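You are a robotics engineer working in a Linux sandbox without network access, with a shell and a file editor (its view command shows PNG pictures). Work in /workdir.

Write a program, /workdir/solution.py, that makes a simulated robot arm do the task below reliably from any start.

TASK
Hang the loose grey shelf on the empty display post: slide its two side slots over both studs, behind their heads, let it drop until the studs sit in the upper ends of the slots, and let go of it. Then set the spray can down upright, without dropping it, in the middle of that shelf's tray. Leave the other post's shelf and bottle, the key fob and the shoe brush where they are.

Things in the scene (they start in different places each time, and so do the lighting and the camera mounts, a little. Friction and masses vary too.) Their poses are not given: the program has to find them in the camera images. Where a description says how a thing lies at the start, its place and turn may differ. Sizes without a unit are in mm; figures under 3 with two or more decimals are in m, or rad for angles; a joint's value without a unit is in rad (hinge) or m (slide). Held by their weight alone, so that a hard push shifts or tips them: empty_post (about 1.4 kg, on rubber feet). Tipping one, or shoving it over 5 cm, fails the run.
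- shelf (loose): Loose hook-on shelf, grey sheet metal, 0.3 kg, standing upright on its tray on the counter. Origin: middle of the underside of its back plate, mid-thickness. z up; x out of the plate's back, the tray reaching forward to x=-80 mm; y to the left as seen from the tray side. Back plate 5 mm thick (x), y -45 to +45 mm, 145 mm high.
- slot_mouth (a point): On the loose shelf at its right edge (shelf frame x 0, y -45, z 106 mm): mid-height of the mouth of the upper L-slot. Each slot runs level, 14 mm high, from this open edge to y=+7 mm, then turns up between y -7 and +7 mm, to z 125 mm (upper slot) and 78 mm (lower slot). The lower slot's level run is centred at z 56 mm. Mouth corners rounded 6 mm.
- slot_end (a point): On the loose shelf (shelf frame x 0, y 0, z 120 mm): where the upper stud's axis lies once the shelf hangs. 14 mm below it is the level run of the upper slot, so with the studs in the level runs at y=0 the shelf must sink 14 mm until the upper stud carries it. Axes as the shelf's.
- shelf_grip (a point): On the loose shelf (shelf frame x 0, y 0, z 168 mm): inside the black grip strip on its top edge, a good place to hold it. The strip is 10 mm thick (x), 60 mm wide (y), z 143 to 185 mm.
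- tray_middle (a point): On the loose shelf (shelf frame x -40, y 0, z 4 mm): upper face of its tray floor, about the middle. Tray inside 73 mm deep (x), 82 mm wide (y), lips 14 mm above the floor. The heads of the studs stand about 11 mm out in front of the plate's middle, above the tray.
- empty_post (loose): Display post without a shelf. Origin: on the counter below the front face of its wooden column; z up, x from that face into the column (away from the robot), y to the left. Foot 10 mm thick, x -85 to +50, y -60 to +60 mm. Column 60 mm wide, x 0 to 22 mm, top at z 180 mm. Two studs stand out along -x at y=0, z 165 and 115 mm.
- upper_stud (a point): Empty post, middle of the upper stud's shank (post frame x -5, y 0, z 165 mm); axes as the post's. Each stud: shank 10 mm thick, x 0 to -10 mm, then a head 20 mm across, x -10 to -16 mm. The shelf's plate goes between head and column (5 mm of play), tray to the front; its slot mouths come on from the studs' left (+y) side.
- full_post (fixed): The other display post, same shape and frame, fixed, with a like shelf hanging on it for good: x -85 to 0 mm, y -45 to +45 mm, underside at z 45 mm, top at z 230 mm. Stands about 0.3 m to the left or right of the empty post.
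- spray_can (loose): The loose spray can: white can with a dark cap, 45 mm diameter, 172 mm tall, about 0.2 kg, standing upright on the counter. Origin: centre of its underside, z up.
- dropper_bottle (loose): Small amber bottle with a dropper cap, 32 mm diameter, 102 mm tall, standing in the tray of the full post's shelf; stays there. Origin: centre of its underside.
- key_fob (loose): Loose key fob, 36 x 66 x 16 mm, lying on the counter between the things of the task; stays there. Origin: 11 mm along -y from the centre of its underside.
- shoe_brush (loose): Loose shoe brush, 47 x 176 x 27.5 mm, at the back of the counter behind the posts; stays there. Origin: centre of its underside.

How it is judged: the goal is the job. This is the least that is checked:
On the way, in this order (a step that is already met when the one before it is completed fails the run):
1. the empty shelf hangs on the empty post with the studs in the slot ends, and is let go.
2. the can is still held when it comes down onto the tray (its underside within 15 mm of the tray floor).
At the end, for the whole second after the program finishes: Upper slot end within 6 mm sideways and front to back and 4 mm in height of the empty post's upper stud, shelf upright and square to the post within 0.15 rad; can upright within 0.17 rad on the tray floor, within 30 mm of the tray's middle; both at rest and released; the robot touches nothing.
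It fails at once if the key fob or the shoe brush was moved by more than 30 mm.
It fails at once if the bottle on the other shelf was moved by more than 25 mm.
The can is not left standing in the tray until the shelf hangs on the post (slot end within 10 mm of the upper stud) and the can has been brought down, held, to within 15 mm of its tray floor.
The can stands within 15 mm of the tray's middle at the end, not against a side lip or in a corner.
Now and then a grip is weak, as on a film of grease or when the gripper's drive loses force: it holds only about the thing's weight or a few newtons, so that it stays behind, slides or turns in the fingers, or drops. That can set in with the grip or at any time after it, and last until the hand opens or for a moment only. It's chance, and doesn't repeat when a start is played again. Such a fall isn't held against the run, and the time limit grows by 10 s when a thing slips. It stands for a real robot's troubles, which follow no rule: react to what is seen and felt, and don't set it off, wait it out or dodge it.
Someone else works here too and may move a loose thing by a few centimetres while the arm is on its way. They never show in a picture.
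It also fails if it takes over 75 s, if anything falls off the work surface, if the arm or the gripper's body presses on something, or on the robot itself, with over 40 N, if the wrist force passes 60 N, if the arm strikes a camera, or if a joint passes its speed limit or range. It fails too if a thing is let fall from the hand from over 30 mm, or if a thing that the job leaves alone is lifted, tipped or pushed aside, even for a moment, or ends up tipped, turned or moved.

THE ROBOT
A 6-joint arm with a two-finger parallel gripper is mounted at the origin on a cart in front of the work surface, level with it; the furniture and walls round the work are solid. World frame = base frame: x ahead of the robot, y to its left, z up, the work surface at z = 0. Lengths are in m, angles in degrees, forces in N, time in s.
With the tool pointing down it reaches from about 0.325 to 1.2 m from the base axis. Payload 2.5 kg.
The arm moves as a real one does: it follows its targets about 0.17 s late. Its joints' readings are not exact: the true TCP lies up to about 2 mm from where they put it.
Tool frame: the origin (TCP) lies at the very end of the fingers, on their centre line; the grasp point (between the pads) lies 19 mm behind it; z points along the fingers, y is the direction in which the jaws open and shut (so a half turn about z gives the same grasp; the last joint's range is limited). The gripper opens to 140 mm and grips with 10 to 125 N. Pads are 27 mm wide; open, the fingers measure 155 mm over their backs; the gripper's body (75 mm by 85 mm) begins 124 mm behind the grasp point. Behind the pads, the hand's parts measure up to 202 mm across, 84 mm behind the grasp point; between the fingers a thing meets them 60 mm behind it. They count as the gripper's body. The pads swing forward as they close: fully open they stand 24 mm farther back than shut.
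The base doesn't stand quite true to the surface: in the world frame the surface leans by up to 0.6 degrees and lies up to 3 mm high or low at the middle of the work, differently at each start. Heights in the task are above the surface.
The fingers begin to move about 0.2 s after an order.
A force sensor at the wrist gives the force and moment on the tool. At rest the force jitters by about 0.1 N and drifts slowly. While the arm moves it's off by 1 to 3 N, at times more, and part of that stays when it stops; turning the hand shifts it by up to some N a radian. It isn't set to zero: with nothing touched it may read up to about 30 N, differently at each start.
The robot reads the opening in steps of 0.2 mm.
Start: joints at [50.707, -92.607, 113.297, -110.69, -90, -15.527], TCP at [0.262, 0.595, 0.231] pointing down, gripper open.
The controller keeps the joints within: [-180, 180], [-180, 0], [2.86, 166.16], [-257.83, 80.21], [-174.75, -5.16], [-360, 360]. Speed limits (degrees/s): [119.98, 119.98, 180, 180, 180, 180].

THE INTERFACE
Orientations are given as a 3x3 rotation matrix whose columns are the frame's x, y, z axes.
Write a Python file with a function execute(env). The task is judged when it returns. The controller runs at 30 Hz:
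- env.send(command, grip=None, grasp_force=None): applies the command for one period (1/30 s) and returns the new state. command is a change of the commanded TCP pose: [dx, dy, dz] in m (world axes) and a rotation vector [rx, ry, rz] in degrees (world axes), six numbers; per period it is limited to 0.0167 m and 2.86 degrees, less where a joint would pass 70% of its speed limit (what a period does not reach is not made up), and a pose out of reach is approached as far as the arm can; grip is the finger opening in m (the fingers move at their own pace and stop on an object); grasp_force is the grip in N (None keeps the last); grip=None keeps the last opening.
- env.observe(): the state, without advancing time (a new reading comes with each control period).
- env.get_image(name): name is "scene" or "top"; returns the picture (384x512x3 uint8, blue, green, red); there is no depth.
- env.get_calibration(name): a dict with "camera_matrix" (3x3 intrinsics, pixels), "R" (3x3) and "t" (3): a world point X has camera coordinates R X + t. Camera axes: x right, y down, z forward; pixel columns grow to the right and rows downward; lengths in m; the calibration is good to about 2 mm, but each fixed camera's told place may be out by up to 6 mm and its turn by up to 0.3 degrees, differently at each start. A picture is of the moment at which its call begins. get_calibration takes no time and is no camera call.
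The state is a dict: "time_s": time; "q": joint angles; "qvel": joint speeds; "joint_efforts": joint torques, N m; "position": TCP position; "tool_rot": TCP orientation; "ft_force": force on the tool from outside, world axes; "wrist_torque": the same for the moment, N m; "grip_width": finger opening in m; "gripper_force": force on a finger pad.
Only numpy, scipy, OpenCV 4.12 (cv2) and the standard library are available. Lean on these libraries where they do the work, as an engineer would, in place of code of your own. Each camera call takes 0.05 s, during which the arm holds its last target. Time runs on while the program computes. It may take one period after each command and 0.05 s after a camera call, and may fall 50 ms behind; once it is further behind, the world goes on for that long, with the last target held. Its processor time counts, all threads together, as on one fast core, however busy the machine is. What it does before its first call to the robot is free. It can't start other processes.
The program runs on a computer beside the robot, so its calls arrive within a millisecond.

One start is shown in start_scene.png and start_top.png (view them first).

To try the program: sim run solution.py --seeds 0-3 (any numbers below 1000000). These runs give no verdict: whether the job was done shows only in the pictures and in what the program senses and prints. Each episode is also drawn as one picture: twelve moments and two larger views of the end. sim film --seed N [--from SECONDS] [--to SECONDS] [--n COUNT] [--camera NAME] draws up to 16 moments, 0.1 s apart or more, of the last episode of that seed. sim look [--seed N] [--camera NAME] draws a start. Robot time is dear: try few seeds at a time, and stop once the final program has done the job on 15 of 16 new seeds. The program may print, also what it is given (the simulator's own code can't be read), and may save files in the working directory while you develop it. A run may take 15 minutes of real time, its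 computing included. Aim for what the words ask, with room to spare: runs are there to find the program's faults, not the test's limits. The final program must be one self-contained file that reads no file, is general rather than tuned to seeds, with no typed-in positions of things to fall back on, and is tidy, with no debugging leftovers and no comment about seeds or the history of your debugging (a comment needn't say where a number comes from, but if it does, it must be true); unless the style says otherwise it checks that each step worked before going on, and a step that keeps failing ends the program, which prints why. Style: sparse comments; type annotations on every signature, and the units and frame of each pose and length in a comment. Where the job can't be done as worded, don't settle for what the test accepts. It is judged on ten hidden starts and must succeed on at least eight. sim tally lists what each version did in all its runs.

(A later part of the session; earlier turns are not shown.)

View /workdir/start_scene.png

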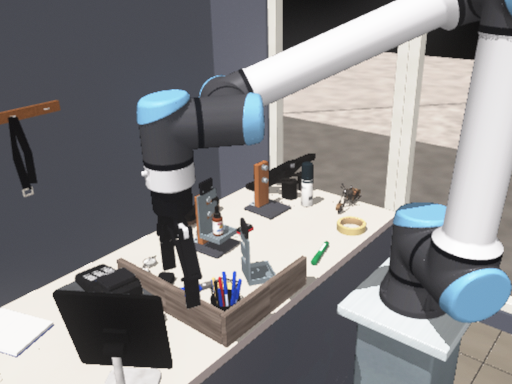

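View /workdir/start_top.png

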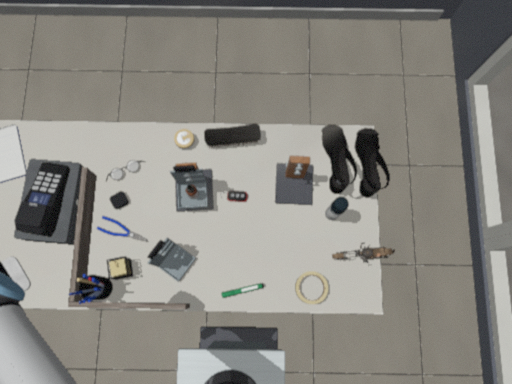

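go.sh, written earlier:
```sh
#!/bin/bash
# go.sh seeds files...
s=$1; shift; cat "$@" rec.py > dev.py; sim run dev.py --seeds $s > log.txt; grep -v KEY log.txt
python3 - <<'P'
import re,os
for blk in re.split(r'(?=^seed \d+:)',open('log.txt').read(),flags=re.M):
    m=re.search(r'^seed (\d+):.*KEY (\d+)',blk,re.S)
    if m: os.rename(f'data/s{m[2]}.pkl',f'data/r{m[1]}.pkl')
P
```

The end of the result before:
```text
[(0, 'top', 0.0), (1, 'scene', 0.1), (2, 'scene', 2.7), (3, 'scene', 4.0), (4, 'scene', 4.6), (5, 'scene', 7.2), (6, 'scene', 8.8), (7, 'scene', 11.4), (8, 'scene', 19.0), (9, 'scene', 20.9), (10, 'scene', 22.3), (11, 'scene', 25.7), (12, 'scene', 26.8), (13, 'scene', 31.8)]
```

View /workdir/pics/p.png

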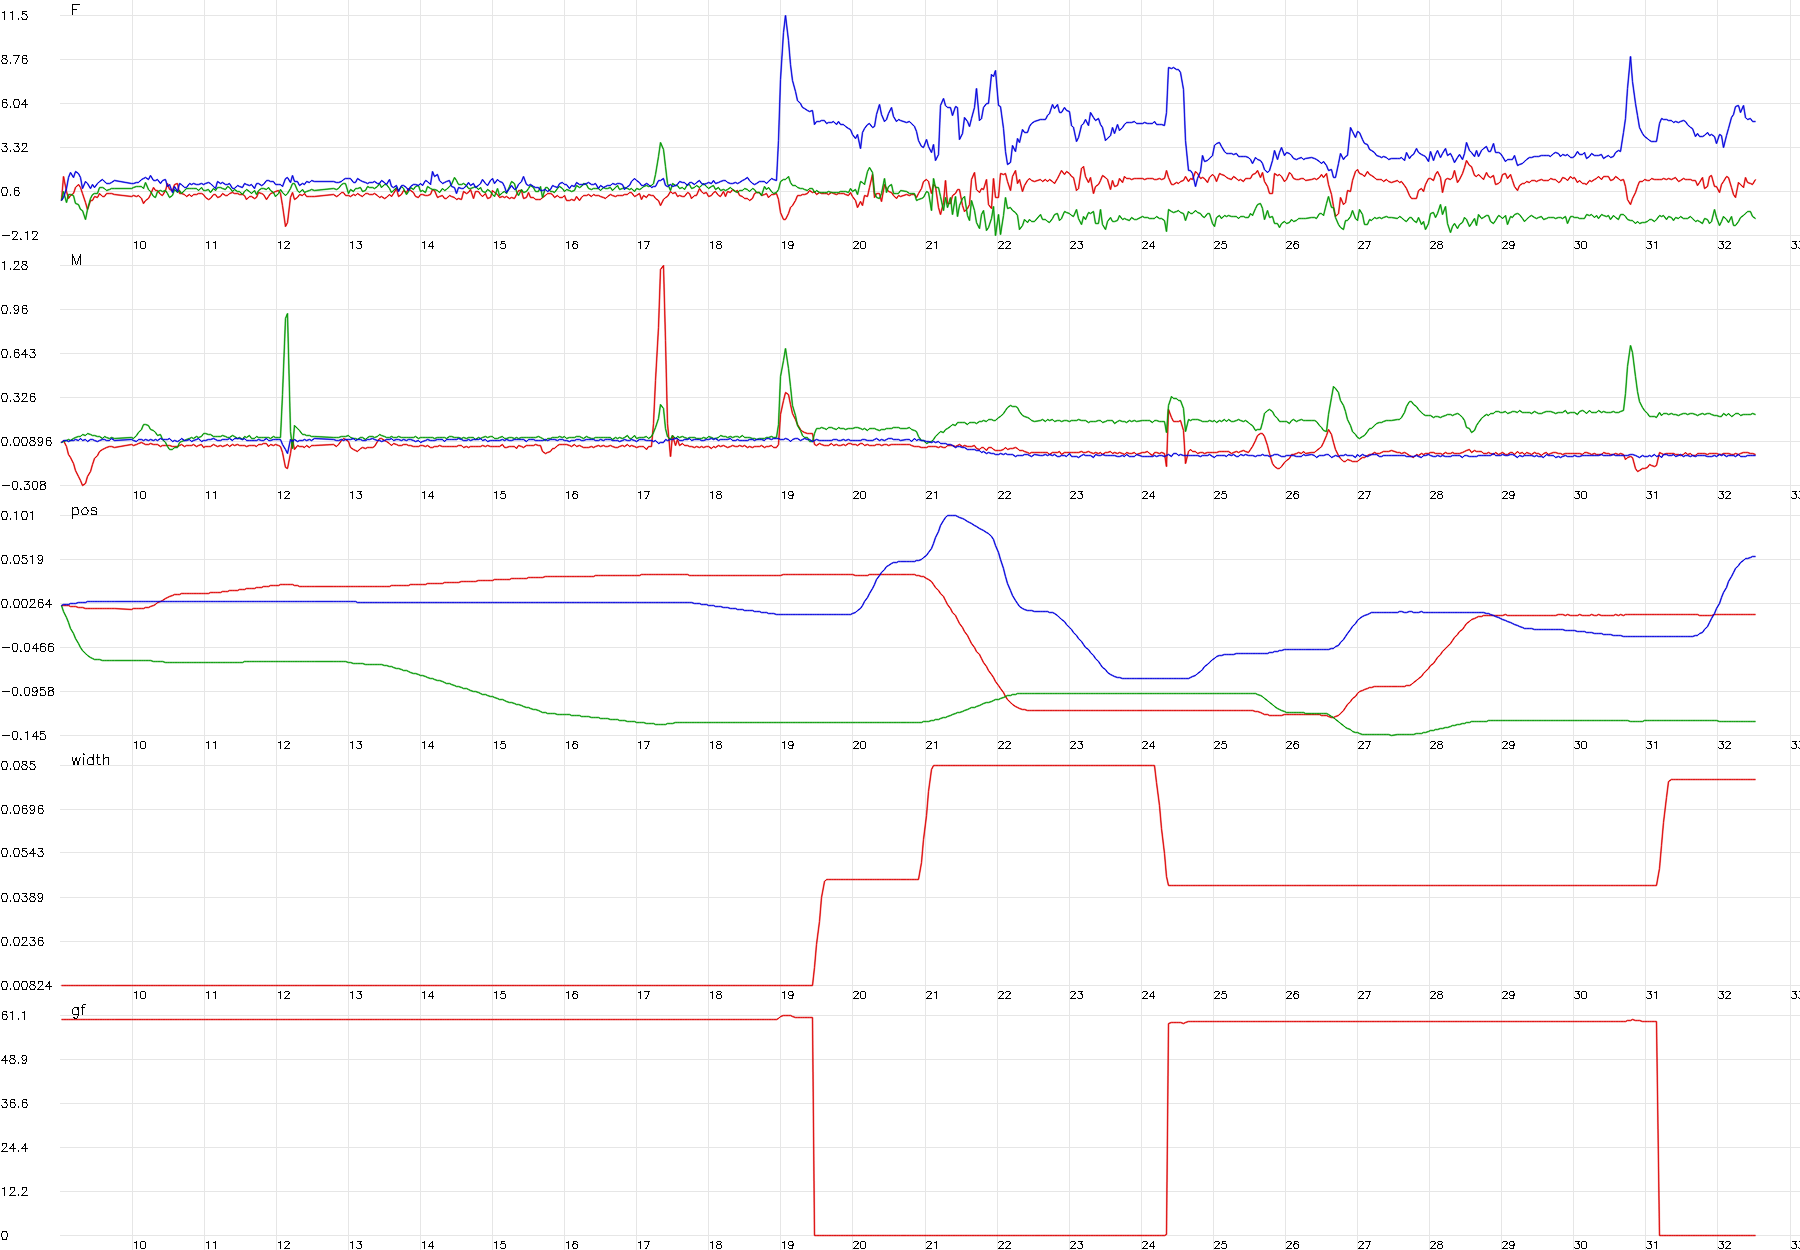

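```bash
cd /workdir; python3 plot.py 0 4 12; ./go.sh 2-7 p1.py p2.py p3.py | grep -v "^    \[0.0\]"
```

View /workdir/pics/p.png

```text
seed 2: ran (36.64 s, 1.01 s of it while the program computed)
  peaks (forces smoothed over 0.04 s; joint_speed as a share of its limit): {'wrist_N': 8.35, 'joint_speed': 0.43}; upsets: ['shelf was moved 19 mm at 3.4 s']
  printed:
    [2.9] recheck shelf 0.808 0.808
    [4.2] recheck shelf 0.785 0.637
    the shelf has moved by 19 mm
    [4.2] 0.752 1.13
    [5.7] recheck shelf 0.801 0.801
    [7.0] recheck shelf 0.768 0.768
    [7.5] held 0.774 [-1  0] [0.77, 0.74, 0.79, 0.65, 0.75, 0.6, 0.68, 0.51, 0.6]
    [7.5]     0.724 [0.01 0.32 0.09 0.99 0.07 0.22] [678.88 109.05   0.55]
    [8.6] weight [ 0.12  0.05 -2.62] 0.008
    [8.6] route 0.027
    [10.3] held 0.749 [0 0] [0.75, 0.69, 0.76, 0.63, 0.65, 0.55, 0.58, 0.46, 0.5]
    [10.3]     0.829 [-0.    1.31  0.03  2.52 -0.19 -0.39] [678.77 109.62   0.62]
    [10.3] recheck post 0.847 0.847
    [10.3] route 0.021
    [11.8] held 0.769 [0 0] [0.77, 0.71, 0.72, 0.64, 0.65, 0.58, 0.59, 0.51, 0.54]
    [11.8]     0.911 [-0.06 -0.07 -0.11  1.88 -0.05 -0.31] [679.09 108.73   0.45]
    [11.8] recheck post 0.761 0.761
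    [13.9] touch [-3.21 63.98 58.76]
    [14.3] held 0.769 [0 0] [0.77, 0.71, 0.74, 0.61, 0.63, 0.55, 0.58, 0.49, 0.54]
    [14.3]     0.876 [-0.04 -0.18 -0.17  2.1  -0.09 -0.45] [679.17 108.65   0.42]
    [14.3] after [-2.55 63.66 58.44]
    [18.9] slide [-5.22 -4.12 58.79] [ 0.32  4.45 -0.67]
    [20.6] sink (np.float64(0.014498791123566557), array([-5.01, -1.94, 44.5 ]))
    [20.8] [-0.81 -0.02  5.02]
    [22.2] hung 0.775 [0 0] 0.833 [-0.02 -0.72 -0.35  7.67 -6.19 -3.92]
    [24.2] recheck can 0.678 0.678
    [25.6] recheck can 0.707 0.707
    [27.0] weight [-0.    0.01 -1.72] 0.043
    [27.0] route 0.031
    [29.2] can held (0.7024796605110168, array([-1,  0]))
    [29.2] recheck post 0.791 0.791
    [29.2] route 0.026
    [30.3] can held (0.8383668065071106, array([ 0, -1]))
    [30.3] recheck post 0.805 0.805
    [33.5] down [-0.1  -0.01 -0.52]
    [33.7] [-0.04 -0.09  0.29]
    [35.3] end (0.6940746307373047, array([0, 1])) 0.667 [ -3.11   1.92  -0.06   2.11 -12.1    0.  ]
seed 3: ran (33.57 s, 1.16 s of it while the program computed)
  peaks (forces smoothed over 0.04 s; joint_speed as a share of its limit): {'wrist_N': 5.44, 'joint_speed': 0.51}; upsets: ['shelf was moved 25 mm at 2.3 s']
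  printed:
    [2.9] recheck shelf 0.789 0.531
    the shelf has moved by 26 mm
    [2.9] 0.904 -0.045
    [3.7] recheck shelf 0.78 0.78
    [5.0] recheck shelf 0.789 0.789
    [5.6] held 0.772 [0 0] [0.77, 0.74, 0.75, 0.69, 0.71, 0.61, 0.62, 0.5, 0.5]
    [5.6]     0.941 [-0.01  0.43 -0.09  0.53 -1.14  0.17] [ 667.12 -129.51    0.7 ]
    [6.6] weight [ 0.06  0.21 -3.27] 0.008
    [6.6] route 0.031
    [8.3] held 0.636 [ 1 -1] [0.64, 0.64, 0.65, 0.62, 0.63, 0.59, 0.58, 0.6, 0.5]
    [8.3]     0.861 [-0.01 -0.41 -0.15  0.79 -0.62 -0.28] [ 667.94 -129.79    0.68]
    [8.3] recheck post 0.74 0.74
    [8.3] route 0.023
    [9.8] held 0.678 [0 0] [0.68, 0.66, 0.66, 0.59, 0.61, 0.52, 0.55, 0.51, 0.5]
    [9.8]     0.871 [ 0.   -0.37 -0.12  0.7  -0.37 -0.22] [ 667.91 -129.77    0.66]
    [9.8] recheck post 0.775 0.775
    [11.9] touch [-2.96 64.16 58.63]
    [12.3] held 0.645 [0 0] [0.64, 0.63, 0.64, 0.57, 0.57, 0.51, 0.54, 0.5, 0.48]
    [12.3]     0.827 [ 0.01 -0.34 -0.06  1.24 -0.42 -0.31] [ 667.89 -129.72    0.61]
    [12.3] after [-2.56 63.91 58.59]
    [16.7] slide [-5.28 -2.84 58.64] [0.08 2.82 0.62]
    [18.4] sink (np.float64(0.014774517003230375), array([-5.22, -0.58, 44.23]))
    [18.6] [-0.35  0.18  4.78]
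    [20.1] hung 0.696 [0 0] 0.791 [ -0.     0.    -0.25   2.87 -10.88  -7.44]
    [21.9] recheck can 0.656 0.656
    [23.3] recheck can 0.723 0.723
    [24.8] weight [ 0.01  0.01 -1.86] 0.043
    [24.8] route 0.029
    [26.1] can held (0.7830721139907837, array([ 0, -1]))
    [26.1] recheck post 0.733 0.733
    [26.1] route 0.027
    [27.3] can held (0.7074160575866699, array([0, 0]))
    [27.3] recheck post 0.73 0.73
    [30.5] down [-0.08  0.01 -0.23]
    [30.7] [-0.77 -0.45  3.18]
    [32.2] end (0.5956206917762756, array([1, 1])) 0.716 [ -2.73   1.89  -0.11  -3.44 -20.46   0.  ]
seed 4: ran (27.94 s, 0.91 s of it while the program computed)
  peaks (forces smoothed over 0.04 s; joint_speed as a share of its limit): {'wrist_N': 5.66, 'joint_speed': 0.45}
  printed:
    [2.4] recheck shelf 0.773 0.773
    [3.7] recheck shelf 0.776 0.776
    [4.3] held 0.736 [1 0] [0.74, 0.72, 0.75, 0.63, 0.63, 0.55, 0.55, 0.43, 0.43]
    [4.3]     0.936 [ 0.06  0.56 -0.5   0.4  -1.62 -0.24] [691.73 148.4   -0.6 ]
    [5.3] weight [-0.17  0.05 -2.75] 0.008
    [5.3] route 0.033
    [7.9] held 0.739 [0 0] [0.74, 0.68, 0.68, 0.56, 0.58, 0.5, 0.49, 0.41, 0.42]
    [7.9]     0.871 [-0.01  0.8  -0.45 -0.51 -0.68 -0.15] [691.85 148.16  -0.46]
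    [7.9] recheck post 0.741 0.741
    [7.9] route 0.027
    [9.5] held 0.66 [0 0] [0.66, 0.65, 0.63, 0.57, 0.58, 0.54, 0.53, 0.49, 0.5]
    [9.5]     0.861 [-0.11  0.45 -0.51 -1.78  0.08 -0.1 ] [692.   148.35  -0.49]
    [9.5] recheck post 0.766 0.766
    [11.9] touch [-0.49 63.93 58.69]
    [12.3] held 0.686 [0 0] [0.69, 0.65, 0.62, 0.58, 0.56, 0.52, 0.52, 0.48, 0.51]
    [12.3]     0.91 [-0.06  0.44 -0.49 -2.56  0.12 -0.15] [692.04 148.35  -0.45]
    [12.3] after [-2.49 64.36 59.16]
    [16.7] slide [-5.25 -3.33 58.75] [ 0.15  2.71 -0.44]
    [18.4] sink (np.float64(0.01434357178331433), array([-5.2 , -1.19, 44.66]))
    [18.6] [-0.53  0.03  3.97]
    [20.0] hung 0.701 [0 0] 0.85 [-0.07 -0.7   0.17  0.88 -7.77  0.98]
    [22.0] recheck can 0.556 0.556
    [24.9] recheck can 0.424 0.367
    SETBACK the can is not where it was
seed 5: ran (11.61 s, 0.94 s of it while the program computed)
  peaks (forces smoothed over 0.04 s; joint_speed as a share of its limit): {'wrist_N': 4.28, 'joint_speed': 0.4}
  printed:
    [3.1] recheck shelf 0.644 0.623
    [4.4] recheck shelf 0.63 0.63
    [4.9] held 0.582 [0 0] [0.58, 0.57, 0.58, 0.51, 0.59, 0.45, 0.55, 0.4, 0.49]
    [4.9]     0.816 [ 0.01  0.21 -0.16  0.85 -0.03 -0.7 ] [ 636.8  -144.63   -0.57]
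    [6.0] weight [ 0.12  0.04 -2.32] 0.008
    [6.0] route 0.028
    [7.3] held 0.541 [0 0] [0.54, 0.55, 0.52, 0.49, 0.48, 0.48, 0.42, 0.43, 0.37]
    [7.3]     0.8 [ 0.01  0.74 -0.18  1.27 -0.12 -0.61] [ 636.67 -144.26   -0.56]
    [7.3] recheck post 0.741 0.738
    [7.3] route 0.026
    [8.6] held 0.45 [0 0] [0.45, 0.42, 0.45, 0.44, 0.44, 0.43, 0.41, 0.44, 0.37]
    SETBACK the shelf has moved in the fingers
seed 6: ran (35.04 s, 1.07 s of it while the program computed)
  peaks (forces smoothed over 0.04 s; joint_speed as a share of its limit): {'wrist_N': 5.77, 'joint_speed': 0.61}
  printed:
    [2.8] recheck shelf 0.814 0.814
    [4.2] recheck shelf 0.835 0.835
    [4.8] held 0.813 [-1 -1] [0.81, 0.83, 0.78, 0.72, 0.74, 0.64, 0.7, 0.51, 0.61]
    [4.8]     0.919 [-0.05 -0.7   0.36 -0.49 -1.01 -0.  ] [682.31 141.47   0.79]
    [5.8] weight [-0.15  0.05 -2.87] 0.008
    [5.8] route 0.024
    [8.9] held 0.752 [-1  0] [0.75, 0.69, 0.73, 0.61, 0.66, 0.53, 0.61, 0.44, 0.53]
    [8.9]     0.853 [ 0.11  0.31  0.76 -0.13 -1.27 -0.37] [681.72 140.61   0.86]
    [8.9] recheck post 0.835 0.835
    [8.9] route 0.022
    [10.5] held 0.662 [0 0] [0.66, 0.63, 0.63, 0.58, 0.56, 0.54, 0.53, 0.5, 0.52]
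    [10.5]     0.811 [ 0.    0.14  0.63  0.14 -0.57 -0.36] [681.79 140.63   0.79]
    [10.5] recheck post 0.812 0.812
    [12.8] touch [-2.01 64.   58.65]
    [13.2] held 0.663 [0 0] [0.66, 0.63, 0.61, 0.56, 0.57, 0.54, 0.52, 0.52, 0.51]
    [13.2]     0.796 [ 0.    0.11  0.76  0.28 -0.36 -0.42] [681.82 140.64   0.81]
    [13.2] after [-2.56 64.13 58.88]
    [17.5] slide [-5.35 -3.22 58.68] [ 0.21  3.43 -0.54]
    [19.2] sink (np.float64(0.014031040981976717), array([-5.24, -1.06, 44.97]))
    [19.4] [-0.55  0.08  4.86]
    [20.8] hung 0.744 [0 0] 0.763 [-0.    0.06  0.6   0.4  -7.9  -4.24]
    [22.7] recheck can 0.74 0.74
    [24.1] recheck can 0.799 0.799
    [25.6] weight [-0.    0.04 -2.04] 0.043
    [25.6] route 0.034
    [27.5] can held (0.7675321102142334, array([ 0, -1]))
    [27.5] recheck post 0.746 0.746
    [27.5] route 0.026
    [28.7] can held (0.7535185813903809, array([ 0, -1]))
    [28.7] recheck post 0.744 0.744
    [31.9] down [-0.15  0.04 -0.85]
    [32.1] [-0.93  0.35  3.69]
    [33.7] end (0.620246946811676, array([1, 1])) 0.758 [ -3.46   1.56  -0.13  -7.6  -17.15   0.  ]
seed 7: ran (8.17 s, 0.88 s of it while the program computed)
  peaks (forces smoothed over 0.04 s; joint_speed as a share of its limit): {'wrist_N': 30.57, 'joint_speed': 0.49}
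  printed:
    [3.3] recheck shelf 0.7 0.696
    SETBACK the hand met something on its way
seed 2 drawn, picture: /workdir/pics/film_19_2.png
seed 3 drawn, picture: /workdir/pics/film_19_3.png
seed 4 drawn, picture: /workdir/pics/film_19_4.png
seed 5 drawn, picture: /workdir/pics/film_19_5.png
seed 6 drawn, picture: /workdir/pics/film_19_6.png
seed 7 drawn, picture: /workdir/pics/film_19_7.png
6 run
```

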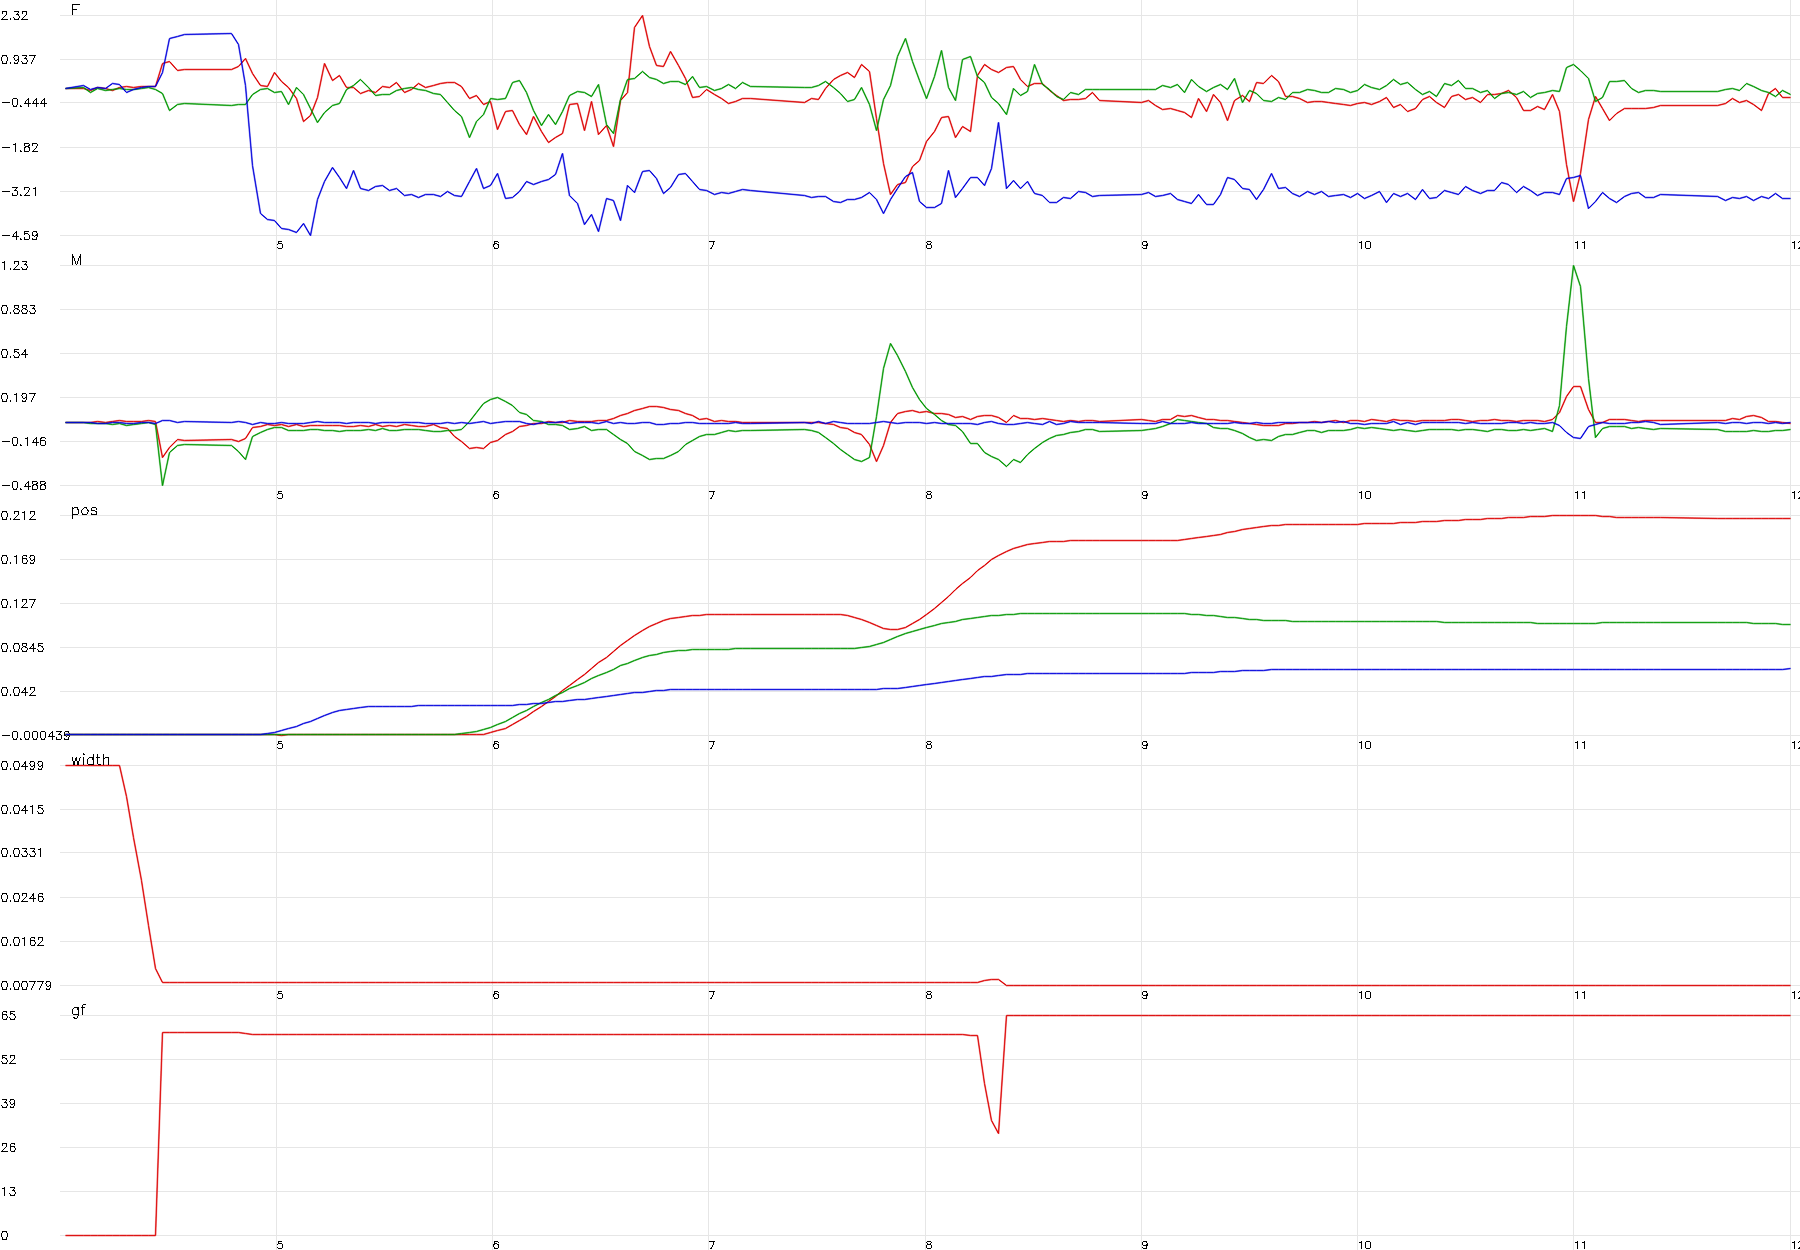

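```bash
cd /workdir; python3 - <<'E'
import pickle,numpy as np
for s,a,b in ((4,21,25),(7,2.5,7)):
    L=pickle.load(open(f'data/r{s}.pkl','rb'))
    for c,g,r in L['st'][::6]:
        if a<r['time_s']<b: print(s,round(r['time_s'],1),r['position'].round(3),r['q'][5].round(),r['ft_force'].round(1))
E
python3 ims.py 4 9 10; cp pics/i.png a.png; python3 ims.py 5 1 4 5 6; cp pics/i.png b.png; python3 ims.py 7 0 2 3 5; python3 -c "
import cv2,numpy as np
cv2.imwrite('pics/i.png',np.vstack([cv2.imread(f) for f in ('a.png','b.png','pics/i.png')]))"; rm a.png b.png
```

View /workdir/pics/i.png

```text
4 21.2 [ 0.577 -0.092  0.286] -229.0 [-7.1  1.  -3.5]
4 21.4 [ 0.547 -0.157  0.267] -221.0 [-7.4 -1.4 -0.7]
4 21.6 [ 0.522 -0.207  0.221] -215.0 [-9.1 -2.3 -2.8]
4 21.8 [ 0.511 -0.228  0.199] -212.0 [-7.7 -1.5 -3.2]
4 22.0 [ 0.509 -0.232  0.196] -211.0 [-7.  -0.5 -2.7]
4 22.2 [ 0.509 -0.232  0.195] -213.0 [-6.6 -0.5 -3.1]
4 22.4 [ 0.509 -0.232  0.19 ] -225.0 [-6.5  0.5 -3.1]
4 22.6 [ 0.509 -0.232  0.184] -240.0 [-6.5 -0.2 -2.5]
4 22.8 [ 0.509 -0.232  0.177] -255.0 [-7.3  0.2 -2.4]
4 23.0 [ 0.509 -0.232  0.171] -271.0 [-6.8  0.6 -2.6]
4 23.2 [ 0.509 -0.232  0.164] -286.0 [-7.3  1.2 -2.4]
4 23.4 [ 0.509 -0.232  0.158] -302.0 [-7.   0.8 -3. ]
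4 23.6 [ 0.509 -0.232  0.152] -317.0 [-7.3  0.8 -3.1]
4 23.8 [ 0.509 -0.232  0.145] -333.0 [-7.   1.  -2.1]
4 24.0 [ 0.509 -0.232  0.139] -348.0 [-6.1  2.1 -2. ]
4 24.2 [ 0.523 -0.215  0.132] -358.0 [-8.5 -0.6 -3.3]
4 24.4 [ 0.557 -0.165  0.126] -360.0 [-6.5  0.8 -3.9]
4 24.6 [ 0.578 -0.124  0.122] -360.0 [-7.9  3.  -3.2]
4 24.8 [ 0.581 -0.117  0.121] -360.0 [-8.4  0.9 -2.7]
7 2.6 [0.421 0.116 0.268] -117.0 [ 2.  -7.1  3.6]
7 2.8 [0.444 0.044 0.245] -133.0 [ 1.6 -7.3 -0.3]
7 3.0 [ 0.462 -0.012  0.22 ] -144.0 [ 2.1 -9.7 -0.4]
7 3.2 [ 0.466 -0.029  0.212] -147.0 [ 2.  -7.6  0.5]
7 3.5 [ 0.467 -0.031  0.211] -147.0 [ 1.5 -6.6  0.8]
7 3.7 [ 0.467 -0.031  0.21 ] -143.0 [ 1.4 -6.4  0.5]
7 3.9 [ 0.467 -0.031  0.205] -129.0 [ 1.3 -7.2  1.7]
7 4.1 [ 0.467 -0.031  0.199] -114.0 [ 2.9 -6.2 -0.1]
7 4.3 [ 0.467 -0.031  0.194] -98.0 [ 2.  -6.9  0.1]
7 4.5 [ 0.467 -0.031  0.188] -83.0 [ 2.7 -6.7  0.5]
7 4.7 [ 0.467 -0.031  0.183] -68.0 [ 1.3 -6.5 21. ]
7 4.9 [ 0.469 -0.032  0.183] -61.0 [ 2.2 -8.4  7.8]
7 5.1 [ 0.468 -0.032  0.185] -67.0 [ 1.9 -7.4  0.7]
7 5.3 [ 0.468 -0.032  0.186] -67.0 [ 2.1 -7.4  1. ]
7 5.5 [ 0.468 -0.032  0.186] -68.0 [ 2.2 -7.4  0.8]
7 5.7 [ 0.468 -0.032  0.186] -68.0 [ 2.1 -7.2  0.8]
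7 5.9 [ 0.468 -0.032  0.186] -68.0 [ 2.  -7.4  0.9]
7 6.1 [ 0.468 -0.032  0.186] -68.0 [ 2.1 -7.3  0.8]
7 6.4 [ 0.468 -0.032  0.186] -68.0 [ 2.  -7.4  0.8]
7 6.6 [ 0.468 -0.032  0.186] -68.0 [ 2.2 -7.3  0.8]
7 6.8 [ 0.468 -0.032  0.186] -68.0 [ 2.2 -7.4  0.8]
[(0, 'top', 0.0), (1, 'scene', 0.1), (2, 'scene', 2.4), (3, 'scene', 3.7), (4, 'scene', 4.3), (5, 'scene', 7.9), (6, 'scene', 9.5), (7, 'scene', 12.3), (8, 'scene', 20.0), (9, 'scene', 22.0), (10, 'scene', 24.9), (11, 'scene', 25.5), (12, 'scene', 26.0), (13, 'scene', 26.6)]
[(0, 'top', 0.0), (1, 'scene', 0.1), (2, 'scene', 3.1), (3, 'scene', 4.4), (4, 'scene', 4.9), (5, 'scene', 7.3), (6, 'scene', 8.6), (7, 'scene', 9.2), (8, 'scene', 9.7), (9, 'scene', 10.3)]
[(0, 'top', 0.0), (1, 'scene', 0.1), (2, 'scene', 3.3), (3, 'scene', 5.7), (4, 'scene', 6.3), (5, 'scene', 6.8)]
```

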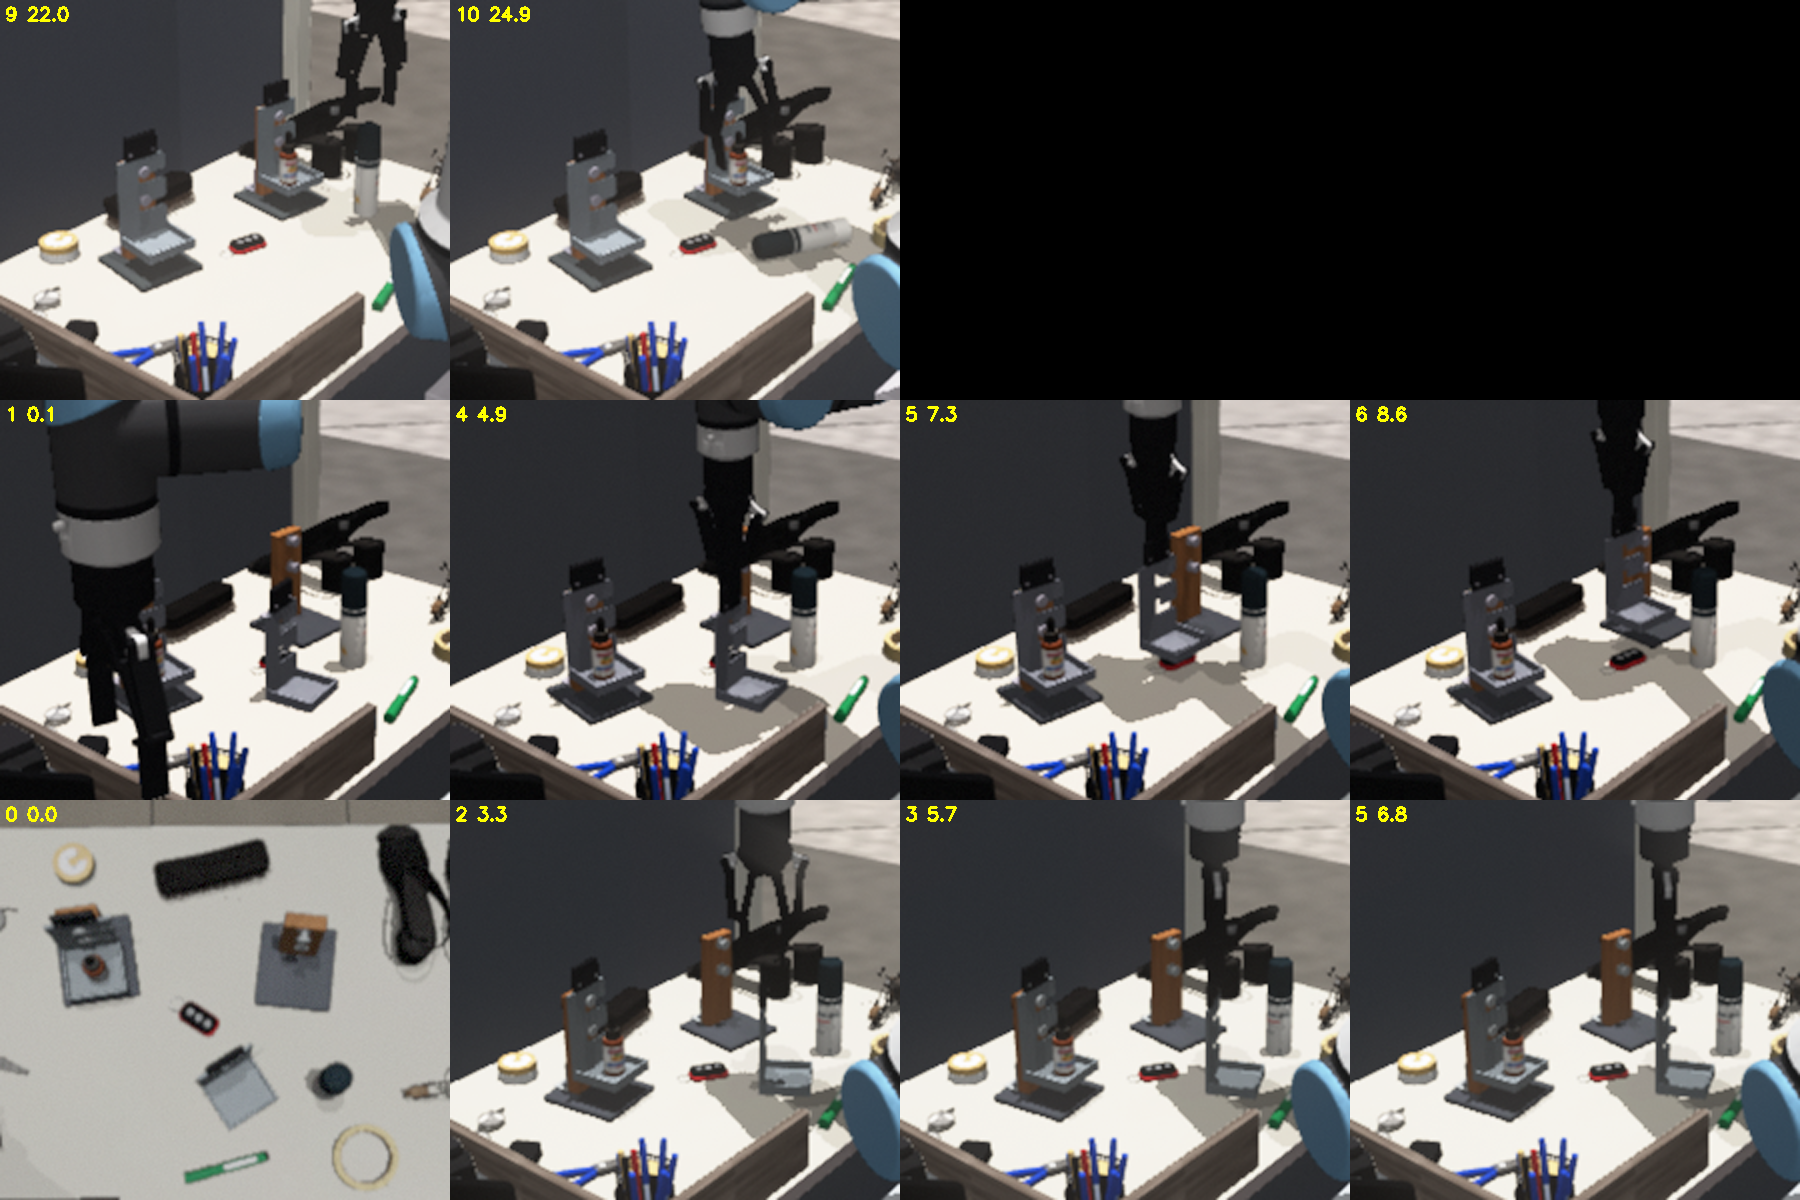

